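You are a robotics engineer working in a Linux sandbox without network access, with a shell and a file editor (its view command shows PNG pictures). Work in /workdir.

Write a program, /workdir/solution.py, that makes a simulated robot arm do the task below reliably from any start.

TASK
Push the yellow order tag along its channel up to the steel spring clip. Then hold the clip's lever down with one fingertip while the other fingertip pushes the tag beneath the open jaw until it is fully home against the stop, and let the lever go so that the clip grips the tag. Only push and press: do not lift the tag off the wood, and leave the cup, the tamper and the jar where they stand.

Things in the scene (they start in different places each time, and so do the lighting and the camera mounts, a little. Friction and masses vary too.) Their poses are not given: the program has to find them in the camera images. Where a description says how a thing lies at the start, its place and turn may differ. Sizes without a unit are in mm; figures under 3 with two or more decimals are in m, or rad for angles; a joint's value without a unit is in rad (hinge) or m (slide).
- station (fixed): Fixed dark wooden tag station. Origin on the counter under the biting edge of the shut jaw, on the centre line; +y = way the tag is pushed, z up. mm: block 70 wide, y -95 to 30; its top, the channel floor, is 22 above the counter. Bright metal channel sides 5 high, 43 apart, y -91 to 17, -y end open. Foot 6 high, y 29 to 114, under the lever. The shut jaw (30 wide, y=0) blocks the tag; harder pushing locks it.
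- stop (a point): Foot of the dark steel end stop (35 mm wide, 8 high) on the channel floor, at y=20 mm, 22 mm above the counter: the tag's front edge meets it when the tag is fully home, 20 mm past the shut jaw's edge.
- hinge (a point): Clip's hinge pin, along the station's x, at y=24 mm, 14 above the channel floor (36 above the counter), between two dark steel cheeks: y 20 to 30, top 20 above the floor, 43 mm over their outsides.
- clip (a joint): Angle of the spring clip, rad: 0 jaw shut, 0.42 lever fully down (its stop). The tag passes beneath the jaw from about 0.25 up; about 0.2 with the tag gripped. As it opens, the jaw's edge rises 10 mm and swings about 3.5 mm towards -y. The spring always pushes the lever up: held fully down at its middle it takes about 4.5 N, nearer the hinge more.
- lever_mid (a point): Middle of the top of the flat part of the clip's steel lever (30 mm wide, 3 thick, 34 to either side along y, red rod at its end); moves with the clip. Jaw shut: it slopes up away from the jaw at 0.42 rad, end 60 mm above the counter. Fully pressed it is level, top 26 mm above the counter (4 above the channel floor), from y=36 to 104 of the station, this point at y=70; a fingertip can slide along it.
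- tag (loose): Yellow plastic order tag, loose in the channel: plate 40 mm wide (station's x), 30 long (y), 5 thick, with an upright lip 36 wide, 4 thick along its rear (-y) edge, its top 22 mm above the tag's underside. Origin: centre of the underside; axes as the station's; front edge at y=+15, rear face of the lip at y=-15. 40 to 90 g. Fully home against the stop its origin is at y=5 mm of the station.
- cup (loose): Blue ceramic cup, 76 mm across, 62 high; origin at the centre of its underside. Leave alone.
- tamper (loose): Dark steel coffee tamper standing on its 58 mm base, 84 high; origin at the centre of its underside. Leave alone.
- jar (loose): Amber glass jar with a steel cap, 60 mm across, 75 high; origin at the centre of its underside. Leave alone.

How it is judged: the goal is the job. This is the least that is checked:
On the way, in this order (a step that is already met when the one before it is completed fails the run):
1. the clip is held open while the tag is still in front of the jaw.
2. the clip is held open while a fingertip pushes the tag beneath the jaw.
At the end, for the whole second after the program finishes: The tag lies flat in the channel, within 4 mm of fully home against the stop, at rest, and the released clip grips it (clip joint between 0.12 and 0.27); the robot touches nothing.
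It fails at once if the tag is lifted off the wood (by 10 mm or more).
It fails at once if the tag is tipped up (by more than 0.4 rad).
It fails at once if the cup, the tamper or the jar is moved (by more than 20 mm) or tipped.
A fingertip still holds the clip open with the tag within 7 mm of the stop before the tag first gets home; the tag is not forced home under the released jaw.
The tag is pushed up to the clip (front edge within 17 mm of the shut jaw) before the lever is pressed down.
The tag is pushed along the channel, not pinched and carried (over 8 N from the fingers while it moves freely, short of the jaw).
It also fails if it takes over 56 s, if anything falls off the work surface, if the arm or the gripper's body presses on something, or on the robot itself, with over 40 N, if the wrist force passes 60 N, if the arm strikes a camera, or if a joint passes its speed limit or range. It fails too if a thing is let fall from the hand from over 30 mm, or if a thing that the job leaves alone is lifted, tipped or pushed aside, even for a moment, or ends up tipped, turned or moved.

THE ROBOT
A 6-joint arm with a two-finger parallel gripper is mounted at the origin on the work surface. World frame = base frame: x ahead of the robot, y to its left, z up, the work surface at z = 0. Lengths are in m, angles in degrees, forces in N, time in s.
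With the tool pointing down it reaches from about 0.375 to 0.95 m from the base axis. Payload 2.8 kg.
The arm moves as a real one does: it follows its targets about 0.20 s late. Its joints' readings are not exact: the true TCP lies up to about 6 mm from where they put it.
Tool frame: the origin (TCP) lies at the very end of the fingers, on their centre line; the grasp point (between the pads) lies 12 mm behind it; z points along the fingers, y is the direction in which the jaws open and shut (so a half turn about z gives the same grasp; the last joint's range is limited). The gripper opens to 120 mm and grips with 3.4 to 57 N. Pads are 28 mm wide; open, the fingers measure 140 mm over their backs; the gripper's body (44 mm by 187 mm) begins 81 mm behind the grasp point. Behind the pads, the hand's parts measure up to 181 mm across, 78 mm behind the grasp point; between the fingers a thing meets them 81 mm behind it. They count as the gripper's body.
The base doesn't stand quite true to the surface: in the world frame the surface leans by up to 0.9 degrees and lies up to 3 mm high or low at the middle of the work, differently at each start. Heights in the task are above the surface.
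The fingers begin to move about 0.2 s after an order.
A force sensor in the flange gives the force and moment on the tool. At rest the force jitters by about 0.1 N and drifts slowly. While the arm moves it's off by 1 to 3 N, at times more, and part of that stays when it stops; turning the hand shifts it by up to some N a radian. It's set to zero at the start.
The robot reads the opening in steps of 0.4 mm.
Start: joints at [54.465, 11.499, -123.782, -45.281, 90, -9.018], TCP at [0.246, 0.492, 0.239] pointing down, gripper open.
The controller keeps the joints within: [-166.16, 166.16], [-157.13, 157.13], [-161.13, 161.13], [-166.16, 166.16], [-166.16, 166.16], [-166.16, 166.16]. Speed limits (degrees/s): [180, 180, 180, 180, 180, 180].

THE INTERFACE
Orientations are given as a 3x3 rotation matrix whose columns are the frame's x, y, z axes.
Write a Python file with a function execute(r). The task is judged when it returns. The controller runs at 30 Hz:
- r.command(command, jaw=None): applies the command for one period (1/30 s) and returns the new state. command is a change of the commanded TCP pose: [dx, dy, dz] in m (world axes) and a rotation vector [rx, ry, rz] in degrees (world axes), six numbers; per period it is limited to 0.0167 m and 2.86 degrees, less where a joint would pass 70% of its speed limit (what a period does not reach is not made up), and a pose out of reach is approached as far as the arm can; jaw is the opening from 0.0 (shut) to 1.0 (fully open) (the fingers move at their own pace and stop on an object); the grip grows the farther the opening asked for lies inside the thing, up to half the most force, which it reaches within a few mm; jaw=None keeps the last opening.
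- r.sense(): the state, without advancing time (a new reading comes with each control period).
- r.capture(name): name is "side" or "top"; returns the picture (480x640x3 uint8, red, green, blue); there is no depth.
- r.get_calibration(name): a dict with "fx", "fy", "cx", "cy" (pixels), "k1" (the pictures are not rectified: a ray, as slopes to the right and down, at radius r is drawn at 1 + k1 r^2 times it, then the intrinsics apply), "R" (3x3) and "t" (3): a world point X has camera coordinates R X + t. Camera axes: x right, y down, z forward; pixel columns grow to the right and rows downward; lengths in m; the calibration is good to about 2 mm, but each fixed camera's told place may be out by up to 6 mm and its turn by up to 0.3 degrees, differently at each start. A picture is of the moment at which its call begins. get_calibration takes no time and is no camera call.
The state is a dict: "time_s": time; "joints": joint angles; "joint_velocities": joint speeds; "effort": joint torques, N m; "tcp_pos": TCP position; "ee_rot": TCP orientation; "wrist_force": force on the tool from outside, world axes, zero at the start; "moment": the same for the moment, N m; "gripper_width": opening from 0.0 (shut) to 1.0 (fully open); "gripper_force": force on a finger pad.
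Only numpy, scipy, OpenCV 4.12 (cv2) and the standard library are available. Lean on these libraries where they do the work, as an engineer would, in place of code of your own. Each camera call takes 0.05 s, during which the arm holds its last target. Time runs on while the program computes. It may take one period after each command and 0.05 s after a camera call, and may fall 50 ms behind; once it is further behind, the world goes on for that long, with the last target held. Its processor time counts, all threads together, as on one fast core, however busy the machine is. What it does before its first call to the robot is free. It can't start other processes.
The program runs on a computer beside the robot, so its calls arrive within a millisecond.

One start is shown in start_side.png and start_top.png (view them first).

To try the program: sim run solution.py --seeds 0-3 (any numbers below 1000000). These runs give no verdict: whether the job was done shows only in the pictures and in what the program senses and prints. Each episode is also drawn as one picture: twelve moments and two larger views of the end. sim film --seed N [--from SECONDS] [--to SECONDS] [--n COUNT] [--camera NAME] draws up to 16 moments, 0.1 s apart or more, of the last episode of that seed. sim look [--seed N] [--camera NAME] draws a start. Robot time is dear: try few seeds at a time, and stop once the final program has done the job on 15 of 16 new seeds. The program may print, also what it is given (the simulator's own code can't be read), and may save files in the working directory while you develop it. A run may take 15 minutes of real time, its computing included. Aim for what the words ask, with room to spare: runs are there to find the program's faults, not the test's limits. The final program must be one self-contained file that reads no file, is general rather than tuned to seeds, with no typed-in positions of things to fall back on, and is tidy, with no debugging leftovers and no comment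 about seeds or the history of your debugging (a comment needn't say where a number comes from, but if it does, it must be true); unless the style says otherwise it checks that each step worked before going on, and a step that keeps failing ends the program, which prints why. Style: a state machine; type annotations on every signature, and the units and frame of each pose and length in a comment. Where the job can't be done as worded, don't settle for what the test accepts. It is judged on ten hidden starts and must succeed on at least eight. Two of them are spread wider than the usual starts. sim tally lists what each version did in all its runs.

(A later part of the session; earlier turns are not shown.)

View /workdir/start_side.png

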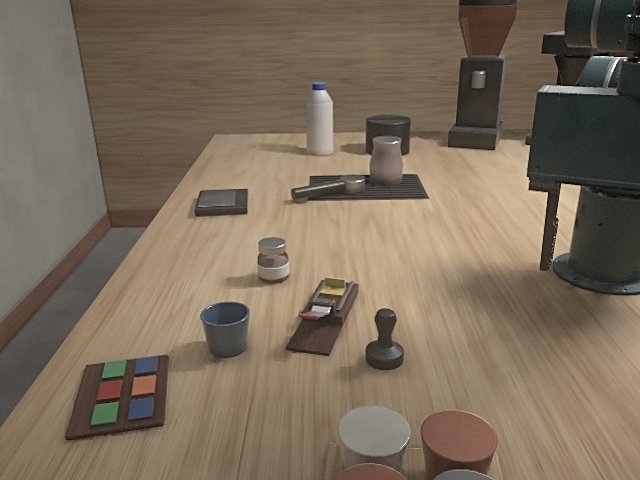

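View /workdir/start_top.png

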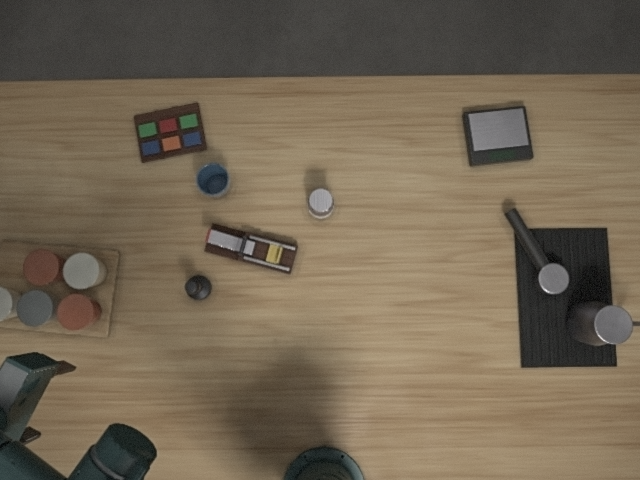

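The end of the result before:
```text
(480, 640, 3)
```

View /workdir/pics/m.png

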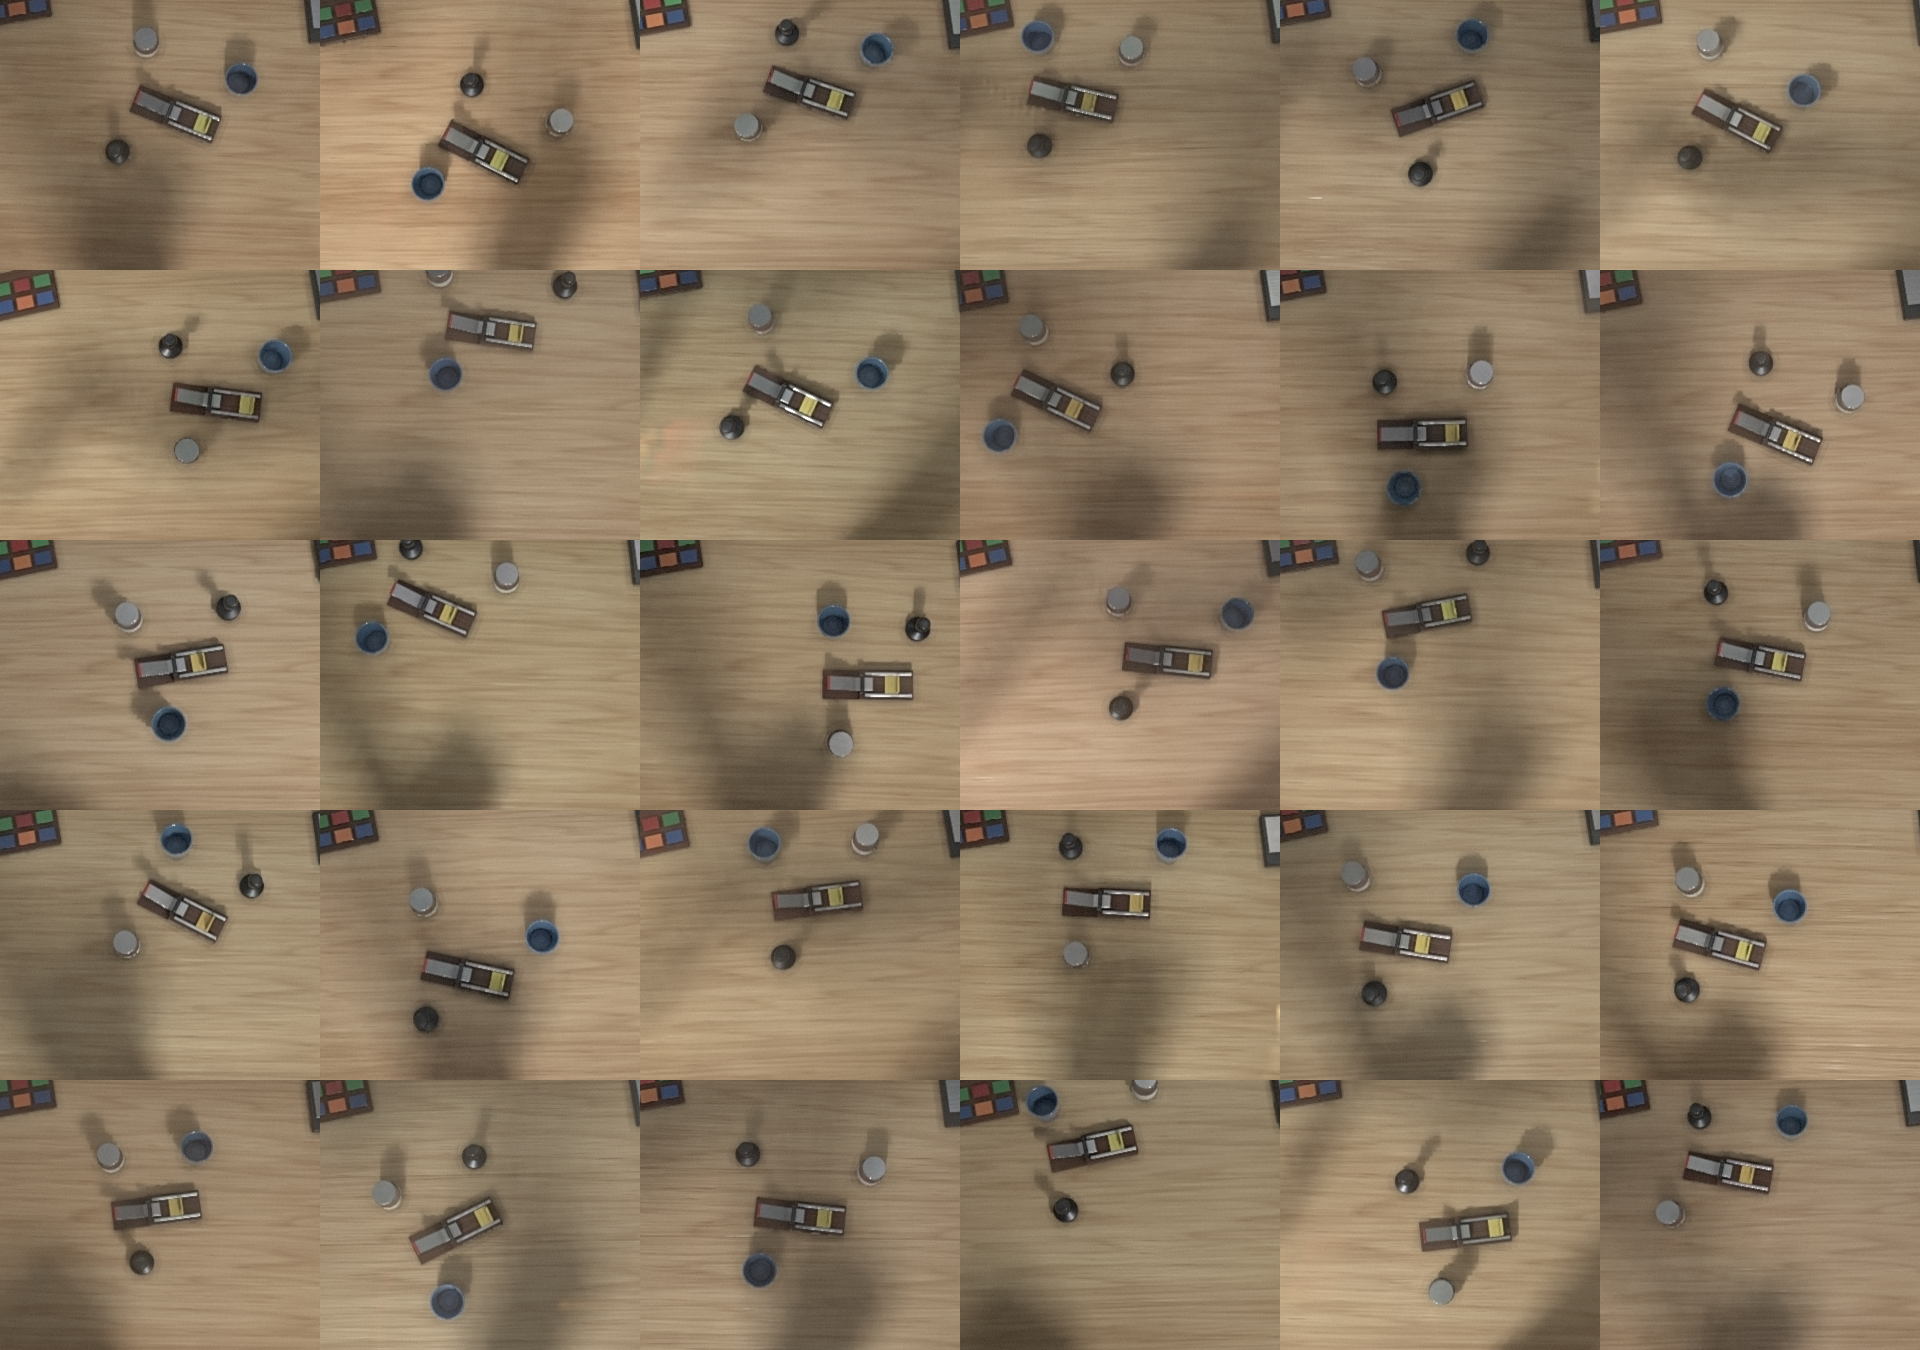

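```bash
cd /workdir; cat > head.py <<'E'
"""Push the order tag up to the spring clip, hold the clip open and slide the tag home.

The top camera finds the station; touches on the counter, the block and the shut jaw then tie
it to the arm's own readings. One finger holds the lever down while the closing of the gripper
drives the other finger, and the tag, to the stop.

Units: m, rad, N, s. Frames: "world" is the robot's base frame; "station" has its origin on the
counter under the shut jaw's edge, +y the way the tag is pushed, z up.
"""
from __future__ import annotations

from dataclasses import dataclass
from enum import Enum, auto
from typing import Any, Callable

import cv2
import numpy as np
from scipy import ndimage, optimize
from scipy.spatial.transform import Rotation

Array = np.ndarray

# Station and tag, m, station frame.
BLOCK_HALF_WIDTH = 0.035
BLOCK_REAR_Y = -0.095
BLOCK_FRONT_Y = 0.030
FOOT_END_Y = 0.114
FOOT_Z = 0.006
FLOOR_Z = 0.022
LIP_TOP_Z = 0.044
LIP_AT_JAW_Y = -0.030  # rear face of the lip with the tag against the shut jaw
LIP_HOME_Y = -0.010  # rear face of the lip with the tag against the stop
LEVER_DOWN_Z = 0.026  # top of the fully pressed lever


class StepFailed(Exception):
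    """A step did not have the effect it should; the message says what was seen."""


@dataclass
class Station:
    """Pose of the station frame."""

    origin: Array  # m, world
    yaw: float  # rad, about the world's z

    @property
    def axes(self) -> Array:
        """Columns: the station's x, y, z in the world."""
        c, s = np.cos(self.yaw), np.sin(self.yaw)
        return np.array([[c, -s, 0.0], [s, c, 0.0], [0.0, 0.0, 1.0]])

    def to_world(self, points: Array) -> Array:
        """Points (..., 3), m: station to world."""
        return np.asarray(points) @ self.axes.T + self.origin

    def to_local(self, points: Array) -> Array:
        """Points (..., 3), m: world to station."""
        return (np.asarray(points) - self.origin) @ self.axes


class TopView:
    """A picture from the top camera and what can be measured in it."""

    def __init__(self, picture: Array, calibration: dict[str, Any]) -> None:
        c = calibration
        self.rotation, self.shift = np.asarray(c["R"]), np.asarray(c["t"])  # world to camera, m
        self.eye = -self.rotation.T @ self.shift  # m, world
        self.intrinsics = np.array([[c["fx"], 0, c["cx"]], [0, c["fy"], c["cy"]], [0, 0, 1.0]])
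        self.distortion = np.array([c["k1"], 0.0, 0.0, 0.0])
        red, green, blue = cv2.split(picture.astype(np.float32) + 4.0)
        total = red + green + blue
        self.log_light = np.log(total)
        self.yellow = np.minimum(red, green) - blue
        self.warmth = cv2.GaussianBlur((red - blue) / total, (0, 0), 1.5)

    def sample(self, layer: Array, points: Array) -> Array:
        """Values of a picture layer at points (..., 3), m, world."""
        camera = points @ self.rotation.T + self.shift
        slopes = camera[..., :2] / camera[..., 2:]
        slopes = slopes * (1 + self.distortion[0] * np.sum(slopes**2, axis=-1, keepdims=True))
        pixels = slopes * np.diag(self.intrinsics)[:2] + self.intrinsics[:2, 2]
        return ndimage.map_coordinates(layer, [pixels[..., 1], pixels[..., 0]], order=1,
                                       mode="nearest")

    def on_plane(self, pixel: Array, height: float) -> Array:
        """The point (m, world) seen at a pixel (column, row) on the plane z = height (m, world)."""
        slopes = cv2.undistortPoints(pixel.reshape(1, 1, 2), self.intrinsics, self.distortion)
        ray = self.rotation.T @ np.append(slopes.ravel(), 1.0)
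        return self.eye + ray * (height - self.eye[2]) / ray[2]

    def tag_candidates(self) -> list[Array]:
        """Centres (m, world) of the patches that are yellower than all around them, best first."""
        contrast = cv2.blur(self.yellow, (9, 9)) - cv2.blur(self.yellow, (31, 31))
        peaks = np.argwhere(contrast == ndimage.maximum_filter(contrast, 25))
        best = peaks[np.argsort(-contrast[tuple(peaks.T)])[:4]]
        return [self.on_plane(peak[::-1].astype(float), FLOOR_Z + 0.01) for peak in best]

    def outline_contrast(self, station: Station, reach: float) -> float:
        """Mean log ratio of the light `reach` (m) outside to that inside the station's outline."""
        points, normals = OUTLINE[:, :3].copy(), OUTLINE[:, 3:]
        facing = np.sum((station.to_local(self.eye) - points) * normals, axis=1) > 0
        points[facing, 2] = 0.0  # a wall that the camera sees ends at the counter
        outside, inside = self.sample(self.log_light, station.to_world(
            np.stack([points + reach * normals, points - reach * normals])))
        return float(np.mean(np.minimum(outside - inside, 1.0)))

    def find_station(self) -> Station:
        """Fit the station's dark outline around the tag."""
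        guesses = []
        for centre in self.tag_candidates():
            for yaw in np.radians(np.arange(-180, 180, 5)):
                for tag_y in np.arange(-0.080, -0.010, 0.008):  # m, station
                    origin = centre - tag_y * np.array([-np.sin(yaw), np.cos(yaw), 0.0])
                    guesses.append(Station(origin * [1, 1, 0], yaw))
        station = max(guesses, key=lambda guess: self.outline_contrast(guess, 0.005))
        pose = np.append(station.origin[:2], station.yaw)  # m, m, rad, world
        for reach in (0.004, 0.002):  # m
            simplex = pose + np.vstack([np.zeros(3), np.diag([reach, reach, 10 * reach])])
            fit = optimize.minimize(
                lambda p: -self.outline_contrast(Station(np.append(p[:2], 0.0), p[2]), reach),
                pose, method="Nelder-Mead", options={"initial_simplex": simplex, "xatol": 5e-5})
            pose = fit.x
        self.score = -fit.fun
        if -fit.fun < 0.3:
            raise StepFailed(f"no station in the top picture (outline contrast {-fit.fun:.2f})")
        return Station(np.append(pose[:2], 0.0), pose[2])

    def find_lip(self, station: Station) -> float:
        """Position of the rear face of the tag's lip: y, m, station."""
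        ys = np.arange(BLOCK_REAR_Y + 0.004, 0.010, 0.00025)
        grid = np.stack(np.meshgrid(np.linspace(-0.011, 0.011, 9), ys, LIP_TOP_Z), axis=-1)
        eye = station.to_local(self.eye)
        sees_rear_face = eye[1] < LIP_AT_JAW_Y - 0.02
        if sees_rear_face:
            grid[..., 2] = FLOOR_Z
        profile = self.sample(self.yellow, station.to_world(grid)).mean(axis=(1, 2))
        low, high = np.percentile(profile, 20), profile.max()
        self.prof = (low, high)
        if high - low < 15:
            raise StepFailed("no yellow tag in the channel")
        yellow = profile > low + 0.45 * (high - low)
        runs, _ = ndimage.label(yellow)
        return float(ys[runs == runs[profile.argmax()]][0])

    def clutter(self, station: Station, side: int) -> float:
        """Share of the counter beside the block's +x (side 1) or -x (-1) wall that isn't bare."""
        grid = np.stack(np.meshgrid(side * np.linspace(0.048, 0.095, 20),
                                    np.linspace(-0.085, -0.025, 25), 0.0), axis=-1)
        warmth = self.sample(self.warmth, station.to_world(grid))
        return float(np.mean(warmth < 0.5 * np.median(self.warmth)))


def station_outline() -> Array:
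    """Rows of a point on the station's upper edge (m) and its outward normal; station frame."""
    rows = []
    for side in (-1, 1):
        for y in np.linspace(BLOCK_REAR_Y + 0.005, FOOT_END_Y - 0.005, 30):
            z = FLOOR_Z if y < BLOCK_FRONT_Y else FOOT_Z
            rows.append([side * BLOCK_HALF_WIDTH, y, z, side, 0, 0])
    for x in np.linspace(-0.031, 0.031, 14):
        rows.append([x, BLOCK_REAR_Y, FLOOR_Z, 0, -1, 0])
        rows.append([x, FOOT_END_Y, FOOT_Z, 0, 1, 0])
    return np.array(rows)


OUTLINE = station_outline()
E
cat > tv.py <<'E'
import pickle,glob,time,sys
exec(open('head.py').read())
cal=pickle.load(open(sorted(glob.glob('data/g*'))[0],'rb'))['ctop']
tiles=[]
for s in range(10,40):
    im=cv2.imread(f'looks/top{s}.png')[...,::-1]
    t=time.time();v=TopView(im,cal); st=v.find_station(); lip=v.find_lip(st)
    print(s,st.origin.round(3),round(np.degrees(st.yaw),1),round(v.score,2),round(lip*1e3,1),np.round(v.prof),v.clutter(st,-1),v.clutter(st,1),round(time.time()-t,2))
    g=np.stack(np.meshgrid(np.arange(-.1,.1,.0007),np.arange(.13,-.13,-.0007),.022),-1)[:,:,0]
    w=np.stack([v.sample(im[...,k].astype(float),st.to_world(g)) for k in (2,1,0)],-1).astype('uint8').copy()
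    P=lambda x,y:(int(round((x+.1)/.0007)),int(round((.13-y)/.0007)))
    cv2.rectangle(w,P(-.035,-.095),P(.035,.114),(0,255,0),1); cv2.line(w,P(-.05,lip),P(.05,lip),(0,0,255),1)
    tiles.append(w)
cv2.imwrite('pics/m.png',np.vstack([np.hstack(tiles[i*8:i*8+8]) for i in range(3)]))
E
python3 tv.py
```

View /workdir/pics/m.png

```text
Traceback (most recent call last):
  File "/workdir/tv.py", line 7, in <module>
    t=time.time();v=TopView(im,cal); st=v.find_station(); lip=v.find_lip(st)
                                        ~~~~~~~~~~~~~~^^
  File "<string>", line 126, in find_station
StepFailed: no station in the top picture (outline contrast 0.27)
```

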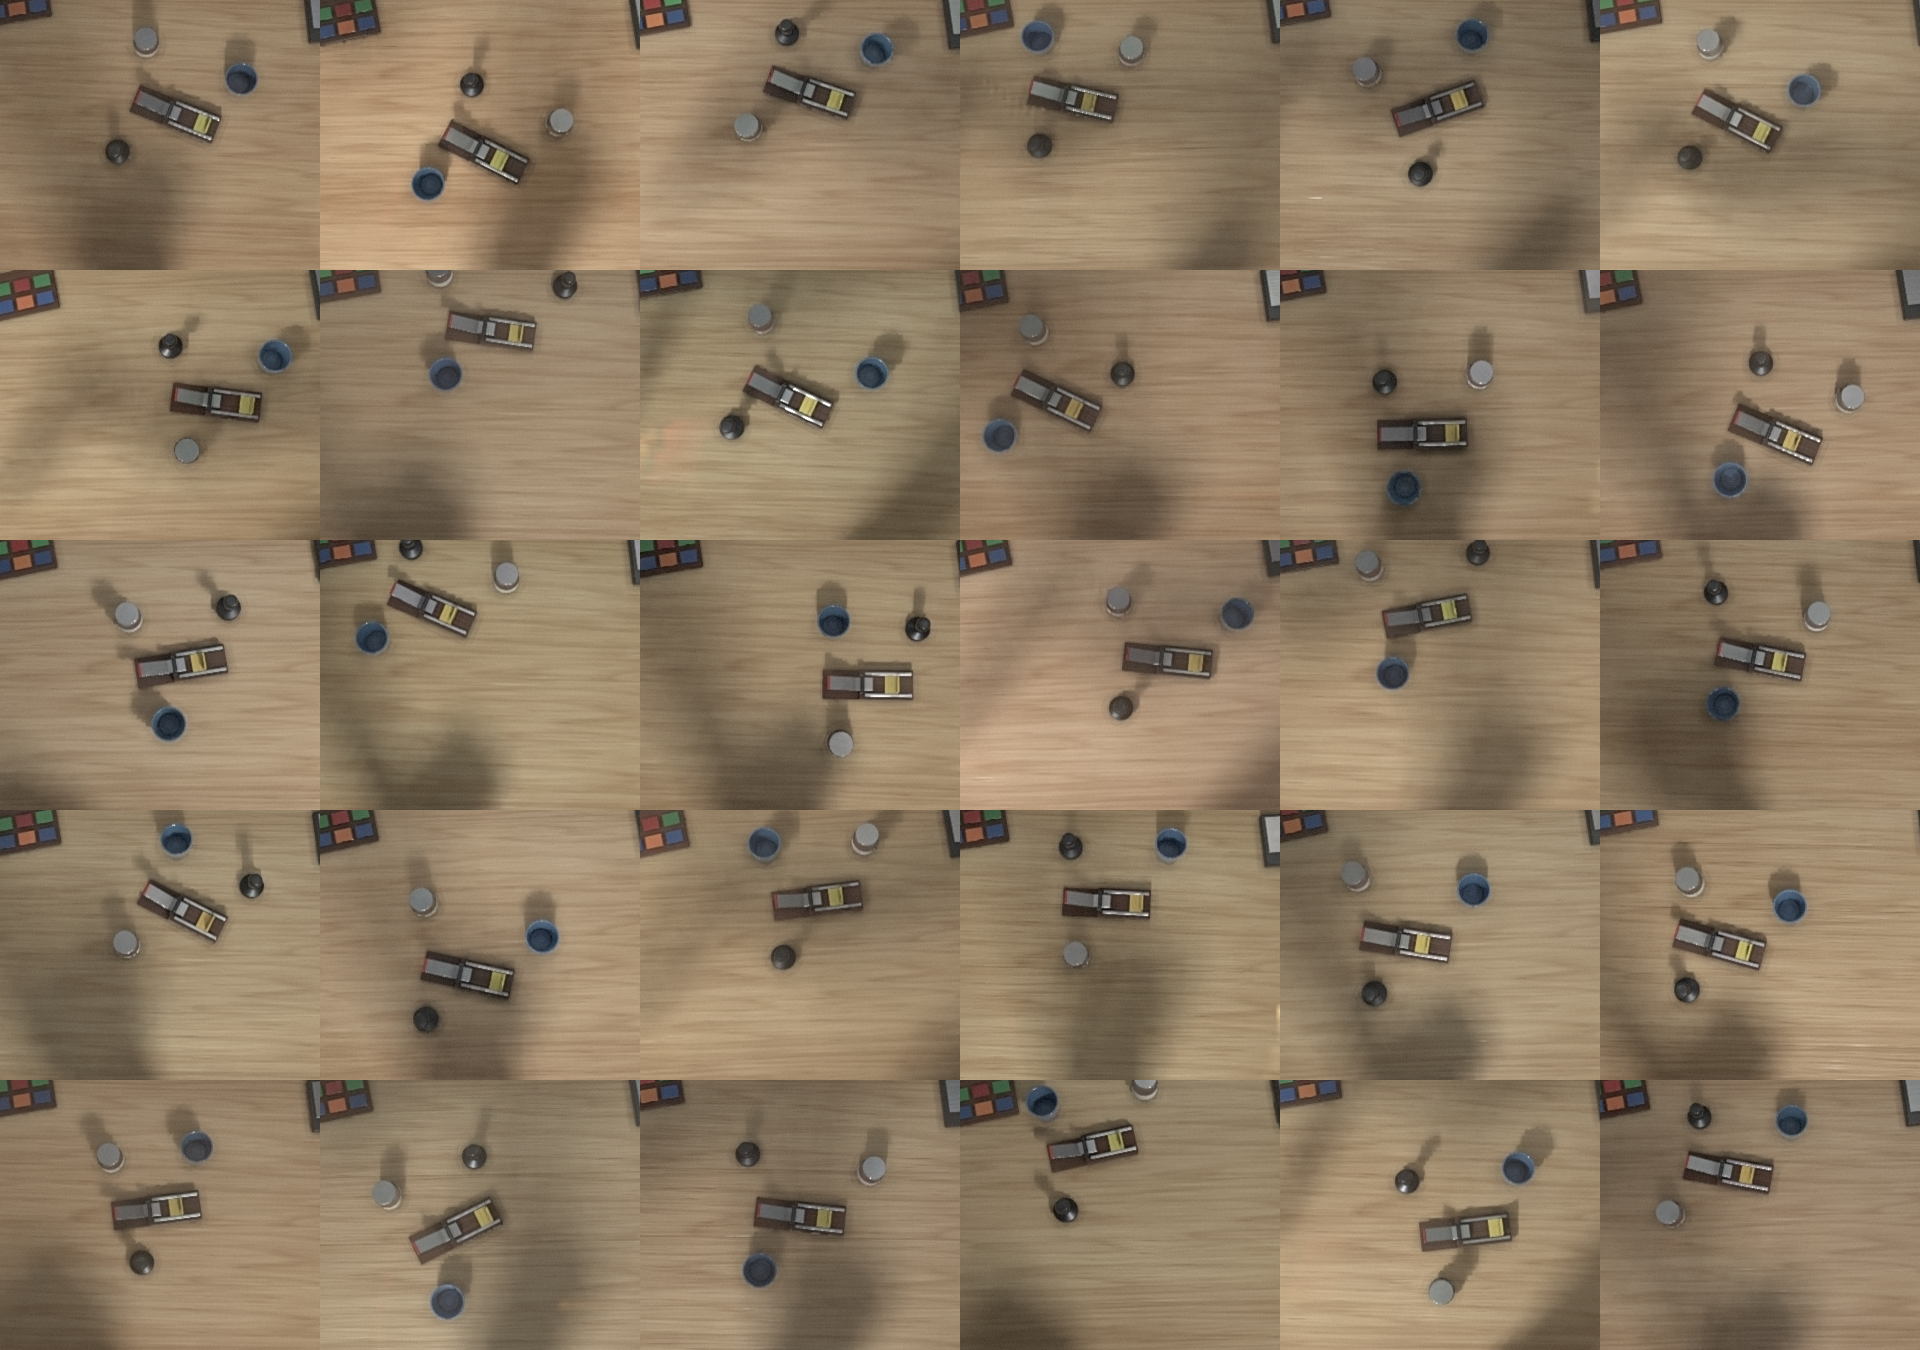

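```bash
cd /workdir; python3 - <<'E'
s=open('head.py').read()
s=s.replace("        self.yellow =","        self.log_tint = np.log(np.clip(cv2.blur(red - blue, (3, 3)), 12.0, None))\n        self.yellow =")
s=s.replace('''station: Station, reach: float) -> float:
        """Mean log ratio of the light `reach` (m) outside to that inside the station's outline."""''','''layer: Array, station: Station, reach: float) -> float:
        """Mean excess of a layer `reach` (m) outside over as far inside the station's outline."""''')
s=s.replace("self.sample(self.log_light, station","self.sample(layer, station")
s=s.replace("self.outline_contrast(guess, 0.005)","self.outline_contrast(self.log_tint, guess, 0.007)")
s=s.replace("for reach in (0.004, 0.002):  # m","for layer, reach in ((self.log_tint, 0.005), (self.log_light, 0.002)):  # reach in m")
s=s.replace("-self.outline_contrast(Station(","-self.outline_contrast(layer, Station(")
s=s.replace("< 0.3:","< 0.03:")
open('head.py','w').write(s)
E
python3 tv.py
```

View /workdir/pics/m.png

```text
10 [ 0.57  -0.039  0.   ] -21.1 0.27 -73.5 [ 6. 58.] 0.0 0.0 0.22
11 [ 0.477 -0.014  0.   ] -27.5 0.34 -43.2 [ 6. 64.] 0.0 0.0 0.22
12 [ 0.619 -0.026  0.   ] -19.7 0.31 -70.0 [ 6. 60.] 0.0 0.0 0.21
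13 [0.605 0.106 0.   ] -13.9 0.23 -46.2 [ 8. 44.] 0.0 0.0 0.21
14 [ 0.593 -0.007  0.   ] 20.0 0.22 -48.5 [ 5. 50.] 0.0 0.0 0.2
15 [0.553 0.048 0.   ] -26.8 0.25 -69.2 [10. 63.] 0.0 0.004 0.21
16 [ 0.525 -0.146  0.   ] -7.9 0.26 -60.7 [ 8. 54.] 0.0 0.02 0.21
17 [ 0.695 -0.038  0.   ] -9.4 0.16 -57.2 [10. 53.] 0.0 0.0 0.2
18 [0.539 0.022 0.   ] -25.3 0.29 -56.0 [ 8. 73.] 0.0 0.0 0.2
19 [0.531 0.145 0.   ] -25.6 0.26 -55.0 [ 7. 45.] 0.0 0.0 0.2
20 [0.457 0.035 0.   ] 0.7 0.3 -74.5 [ 4. 44.] 0.0 0.0 0.2
21 [ 0.452 -0.038  0.   ] -22.9 0.37 -46.7 [10. 61.] 0.0 0.0 0.21
22 [ 0.545 -0.053  0.   ] 9.2 0.39 -45.5 [ 7. 58.] 0.0 0.0 0.22
23 [0.679 0.111 0.   ] -23.4 0.32 -52.2 [ 7. 62.] 0.0 0.0 0.21
24 [ 0.501 -0.16   0.   ] -0.7 0.35 -57.7 [10. 55.] 0.0 0.0 0.22
25 [ 0.555 -0.116  0.   ] -6.2 0.29 -66.2 [10. 47.] 0.0 0.0 0.22
26 [0.663 0.024 0.   ] 10.1 0.31 -57.5 [ 7. 57.] 0.0 0.0 0.21
27 [ 0.558 -0.014  0.   ] -10.6 0.16 -42.2 [ 8. 62.] 0.0 0.01 0.21
28 [ 0.599 -0.054  0.   ] -28.2 0.29 -67.7 [ 8. 51.] 0.0 0.0 0.21
29 [0.453 0.025 0.   ] -12.6 0.39 -77.2 [ 5. 51.] 0.0 0.0 0.21
30 [ 0.629 -0.054  0.   ] 6.4 0.21 -39.2 [ 7. 52.] 0.0 0.0 0.21
31 [0.62  0.015 0.   ] -3.9 0.22 -65.0 [ 8. 54.] 0.0 0.0 0.21
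32 [0.53  0.075 0.   ] -8.7 0.31 -45.7 [ 9. 72.] 0.0 0.0 0.2
33 [0.523 0.09  0.   ] -15.7 0.35 -66.7 [ 9. 72.] 0.0 0.0 0.2
34 [0.537 0.007 0.   ] 8.1 0.25 -53.2 [ 8. 49.] 0.0 0.0 0.2
35 [0.493 0.053 0.   ] 26.6 0.27 -77.5 [10. 57.] 0.0 0.0 0.2
36 [ 0.518 -0.004  0.   ] -6.8 0.37 -63.0 [ 7. 47.] 0.0 0.0 0.21
37 [0.682 0.06  0.   ] 12.1 0.44 -63.5 [ 8. 57.] 0.0 0.0 0.21
38 [ 0.487 -0.072  0.   ] 6.1 0.19 -64.0 [11. 68.] 0.0 0.0 0.22
39 [0.622 0.072 0.   ] -11.2 0.34 -53.2 [ 6. 57.] 0.0 0.0 0.22
```

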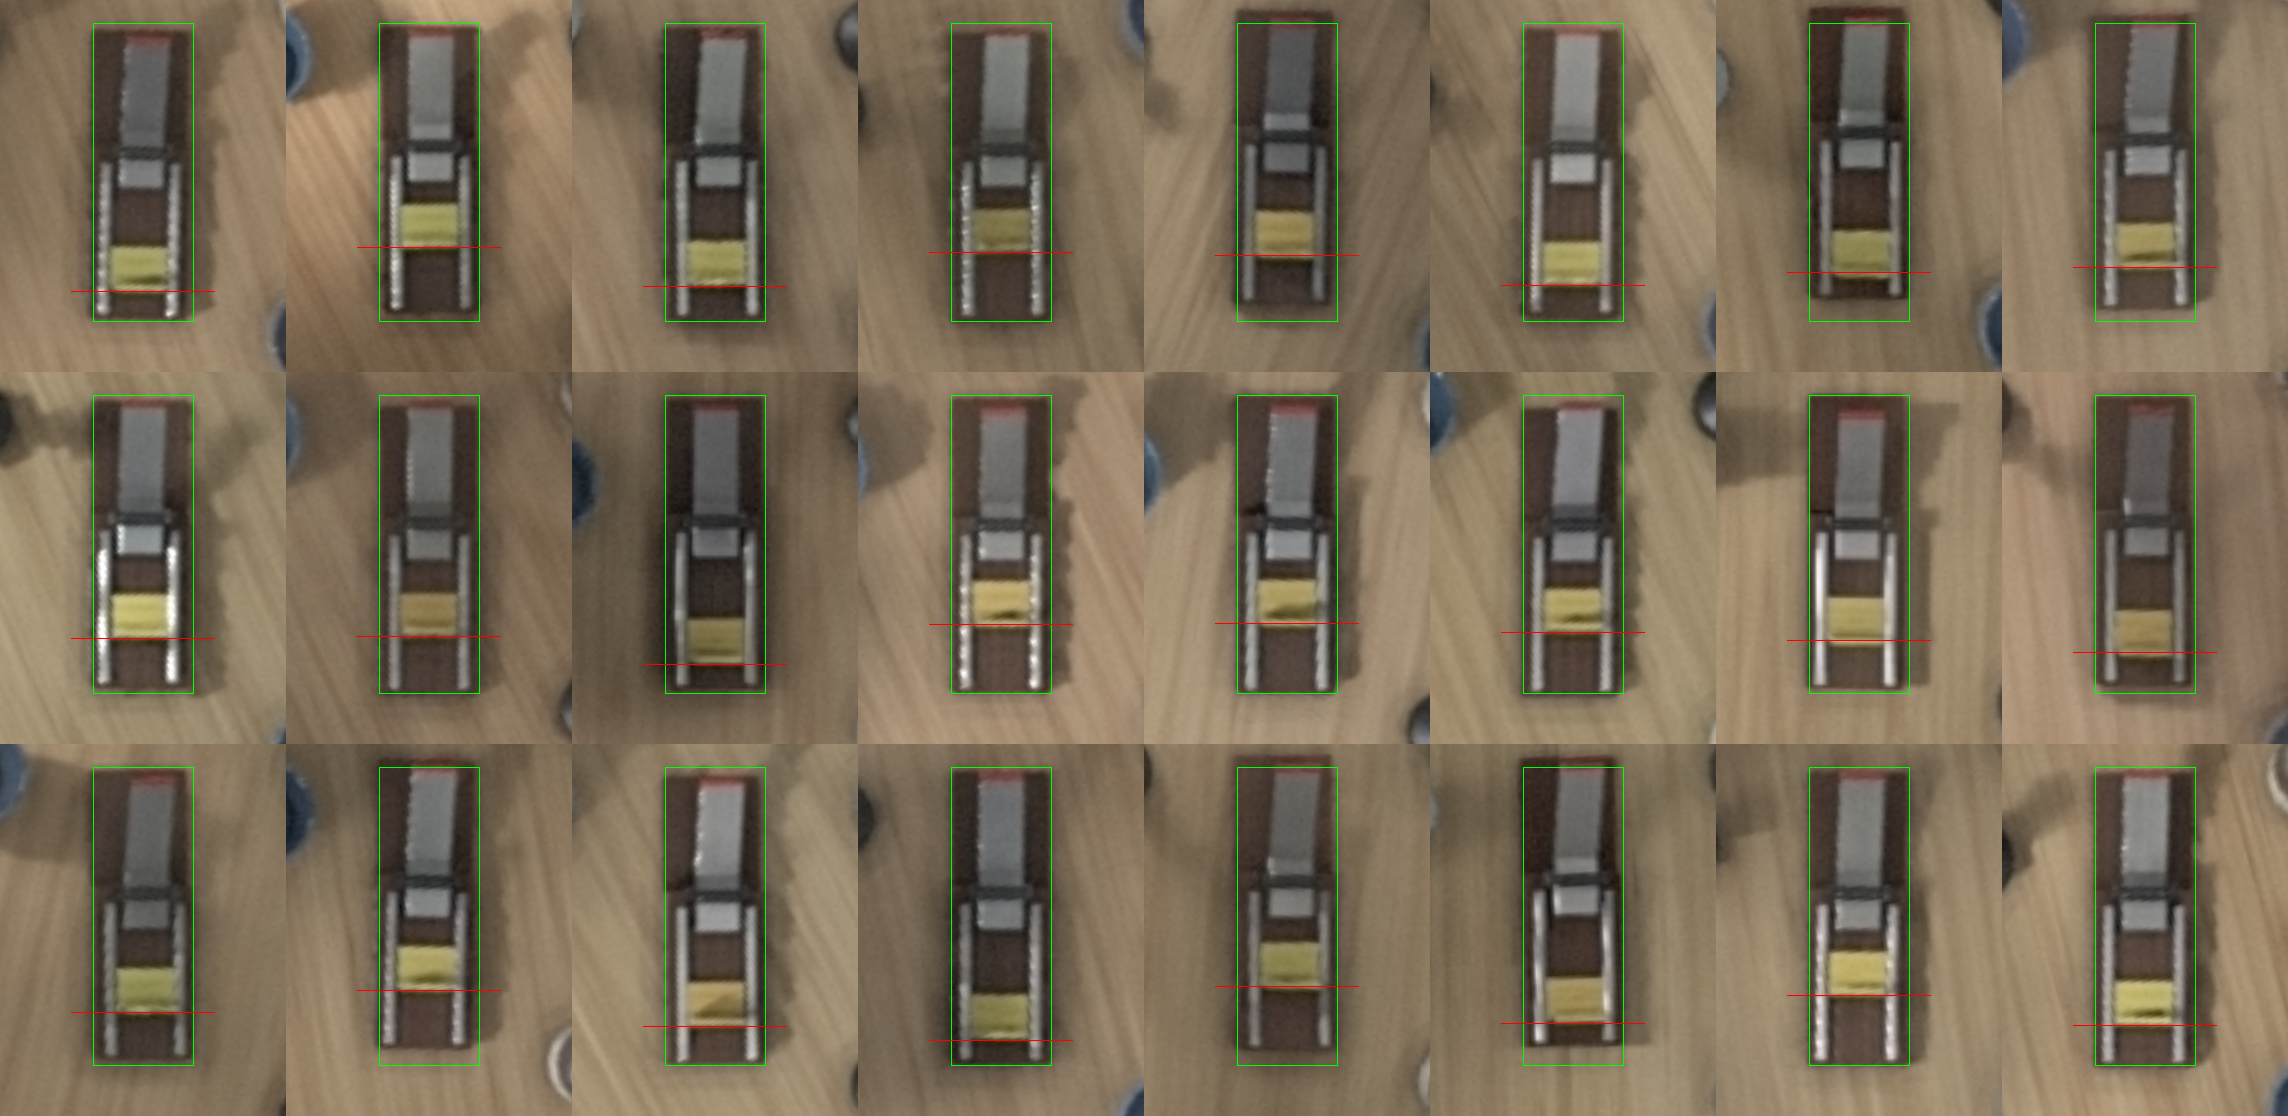

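```bash
cd /workdir; python3 - <<'E'
s=open('head.py').read()
a=s.index("    def outline_contrast"); b=s.index("    def find_lip")
s=s[:a]+'''    def contrast(self, layer: Array, edges: Array, station: Station, reach: float) -> float:
        """Mean step of a layer across the edges, sampled `reach` (m) to either side of them."""
        points, normals = edges[:, :3].copy(), edges[:, 3:6]
        facing = np.sum((station.to_local(self.eye) - points) * normals, axis=1) > 0
        points[facing, 2] = edges[facing, 6]
        light, dark = self.sample(layer, station.to_world(
            np.stack([points + reach * normals, points - reach * normals])))
        return float(np.mean(np.clip(light - dark, -0.8, 0.8)))

    def fit_edges(self, layer: Array, edges: Array, guess: Station, reach: float) -> Station:
        """The pose near the guess at which the edges show most contrast; `reach` in m."""
        def station(pose: Array) -> Station:  # pose: x, y (m) and yaw (rad), world
            return Station(np.append(pose[:2], 0.0), pose[2])

        start = np.append(guess.origin[:2], guess.yaw)
        simplex = start + np.vstack([np.zeros(3), np.diag([reach, reach, 10 * reach])])
        fit = optimize.minimize(
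            lambda pose: -self.contrast(layer, edges, station(pose), reach), start,
            method="Nelder-Mead", options={"initial_simplex": simplex, "xatol": 5e-5})
        return station(fit.x)

    def find_station(self) -> Station:
        """Search for the station's outline around the tag, then fit all its edges."""
        def score(guess: Station) -> float:
            return self.contrast(self.log_light, ALL_EDGES, guess, 0.002)

        guesses = [Station(centre * [1, 1, 0], yaw).shifted(-tag_y)
                   for centre in self.tag_candidates()
                   for yaw in np.radians(np.arange(-180, 180, 5))
                   for tag_y in np.arange(-0.080, -0.010, 0.008)]  # m, station
        rough = max(guesses, key=lambda guess: self.contrast(self.log_tint, OUTLINE, guess, 0.007))
        rough = self.fit_edges(self.log_tint, OUTLINE, rough, 0.005)
        station = max((self.fit_edges(self.log_light, ALL_EDGES, rough.shifted(along), 0.002)
                       for along in np.arange(-0.016, 0.017, 0.004)), key=score)
        self.score = score(station)
        if score(station) < 0.15:
            raise StepFailed(f"no station in the top picture (edge contrast {score(station):.2f})")
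        return station

'''+s[b:]
a=s.index("def station_outline")
s=s[:a]+'''def edge(start: tuple[float, ...], end: tuple[float, ...], to_light: tuple[int, int], count: int,
         foot_z: float | None = None) -> Array:
    """Samples of an edge from start to end (m, station), one per row.

    A row holds the point, the direction to the lighter side, and the height (m) at which the edge
    shows from that side: `foot_z` for a dark wall, otherwise the point's own.
    """
    points = np.linspace(start, end, count)
    heights = points[:, 2] if foot_z is None else np.full(count, foot_z)
    return np.column_stack([points, np.tile([*to_light, 0], (count, 1)), heights])


# The dark wood against the counter.
OUTLINE = np.vstack(
    [edge((-0.031, -0.095, FLOOR_Z), (0.031, -0.095, FLOOR_Z), (0, -1), 14, 0.0),
     edge((-0.031, 0.114, FOOT_Z), (0.031, 0.114, FOOT_Z), (0, 1), 14, 0.0)]
    + [edge((s * BLOCK_HALF_WIDTH, y0, z), (s * BLOCK_HALF_WIDTH, y1, z), (s, 0), 14, 0.0)
       for s in (-1, 1) for y0, y1, z in ((-0.090, 0.025, FLOOR_Z), (0.035, 0.110, FOOT_Z))])
# With it, the steel against the wood: the jaw's edge, the channel sides and the lever's sides.
ALL_EDGES = np.vstack(
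    [OUTLINE, edge((-0.012, 0.0, 0.026), (0.012, 0.0, 0.026), (0, 1), 12)]
    + [edge((s * 0.0215, -0.088, 0.027), (s * 0.0215, 0.0, 0.027), (s, 0), 10) for s in (-1, 1)]
    + [edge((s * 0.015, 0.045, 0.034), (s * 0.015, 0.095, 0.057), (-s, 0), 8) for s in (-1, 1)])
'''
s=s.replace('''    def to_world(''','''    def shifted(self, along: float) -> Station:
        """The same frame, moved along its own y (m)."""
        return Station(self.origin + along * self.axes[:, 1], self.yaw)

    def to_world(''')
open('head.py','w').write(s)
s=open('tv.py').read()
s=s.replace("for s in range(10,40):\n    im=cv2.imread(f'looks/top{s}.png')[...,::-1]","G=[pickle.load(open(f,'rb')) for f in sorted(glob.glob('data/g*'))]\nfor s,(im,cal) in enumerate([(np.mean(g['top'],0),g['ctop']) for g in G]+[(cv2.imread(f'looks/top{s}.png')[...,::-1],cal) for s in range(10,40)]):")
open('tv.py','w').write(s)
E
python3 tv.py
```

View /workdir/pics/m.png

```text
0 [ 0.604 -0.027  0.   ] -27.8 0.53 -49.0 [10. 68.] 0.0 0.0 0.28
1 [0.494 0.007 0.   ] 25.7 0.48 -63.7 [ 5. 70.] 0.0 0.0 0.27
2 [ 0.567 -0.04   0.   ] -22.6 0.37 -72.2 [ 7. 61.] 0.0 0.0 0.28
3 [ 0.478 -0.012  0.   ] -27.4 0.41 -45.2 [ 6. 64.] 0.0 0.0 0.27
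4 [ 0.619 -0.026  0.   ] -19.5 0.44 -70.0 [ 6. 60.] 0.0 0.0 0.3
5 [0.605 0.106 0.   ] -13.7 0.37 -46.0 [ 8. 44.] 0.0 0.0 0.29
6 [0.587 0.002 0.   ] 19.0 0.37 -59.0 [ 5. 52.] 0.0 0.0 0.31
7 [0.553 0.05  0.   ] -27.7 0.39 -70.7 [10. 63.] 0.0 0.0 0.29
8 [ 0.527 -0.133  0.   ] -8.0 0.47 -73.5 [ 8. 54.] 0.0 0.0 0.3
9 [ 0.695 -0.03   0.   ] -9.2 0.37 -65.2 [ 9. 54.] 0.0 0.0 0.29
10 [0.537 0.025 0.   ] -26.3 0.37 -58.2 [ 8. 74.] 0.0 0.0 0.29
11 [0.531 0.144 0.   ] -25.5 0.37 -54.0 [ 7. 45.] 0.0 0.0 0.29
12 [0.457 0.036 0.   ] 0.9 0.44 -75.7 [ 4. 44.] 0.0 0.0 0.28
13 [ 0.452 -0.038  0.   ] -23.2 0.45 -46.2 [10. 61.] 0.0 0.0 0.28
14 [ 0.545 -0.053  0.   ] 8.9 0.47 -45.2 [ 7. 59.] 0.0 0.0 0.28
15 [0.677 0.11  0.   ] -24.0 0.42 -49.7 [ 8. 62.] 0.0 0.0 0.29
16 [ 0.498 -0.161  0.   ] -1.7 0.42 -57.7 [10. 57.] 0.0 0.0 0.28
17 [ 0.554 -0.115  0.   ] -6.2 0.35 -67.2 [10. 47.] 0.0 0.0 0.28
18 [0.662 0.025 0.   ] 10.3 0.36 -58.0 [ 7. 57.] 0.0 0.0 0.29
19 [ 0.557 -0.004  0.   ] -12.1 0.39 -51.7 [ 8. 64.] 0.0 0.0 0.28
20 [ 0.598 -0.055  0.   ] -27.8 0.44 -66.7 [ 8. 51.] 0.0 0.0 0.28
21 [0.453 0.025 0.   ] -12.7 0.5 -77.5 [ 5. 50.] 0.0 0.0 0.28
22 [ 0.628 -0.045  0.   ] 6.5 0.38 -49.0 [ 7. 52.] 0.0 0.0 0.3
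23 [0.62  0.027 0.   ] -4.0 0.48 -76.5 [ 7. 54.] 0.0 0.0 0.29
24 [0.528 0.075 0.   ] -9.3 0.42 -46.0 [ 9. 73.] 0.0 0.0 0.28
25 [0.522 0.09  0.   ] -15.8 0.44 -66.5 [ 9. 73.] 0.0 0.0 0.29
26 [0.534 0.004 0.   ] 6.7 0.32 -50.7 [ 9. 50.] 0.0 0.0 0.29
27 [0.492 0.052 0.   ] 26.1 0.36 -77.2 [10. 58.] 0.0 0.0 0.29
28 [ 0.518 -0.004  0.   ] -7.0 0.43 -62.7 [ 7. 47.] 0.0 0.0 0.28
29 [0.682 0.06  0.   ] 11.9 0.51 -63.5 [ 8. 57.] 0.0 0.0 0.29
30 [ 0.485 -0.063  0.   ] 6.0 0.34 -74.2 [10. 69.] 0.0 0.0 0.29
31 [0.621 0.07  0.   ] -11.3 0.47 -51.2 [ 7. 57.] 0.0 0.0 0.3
```

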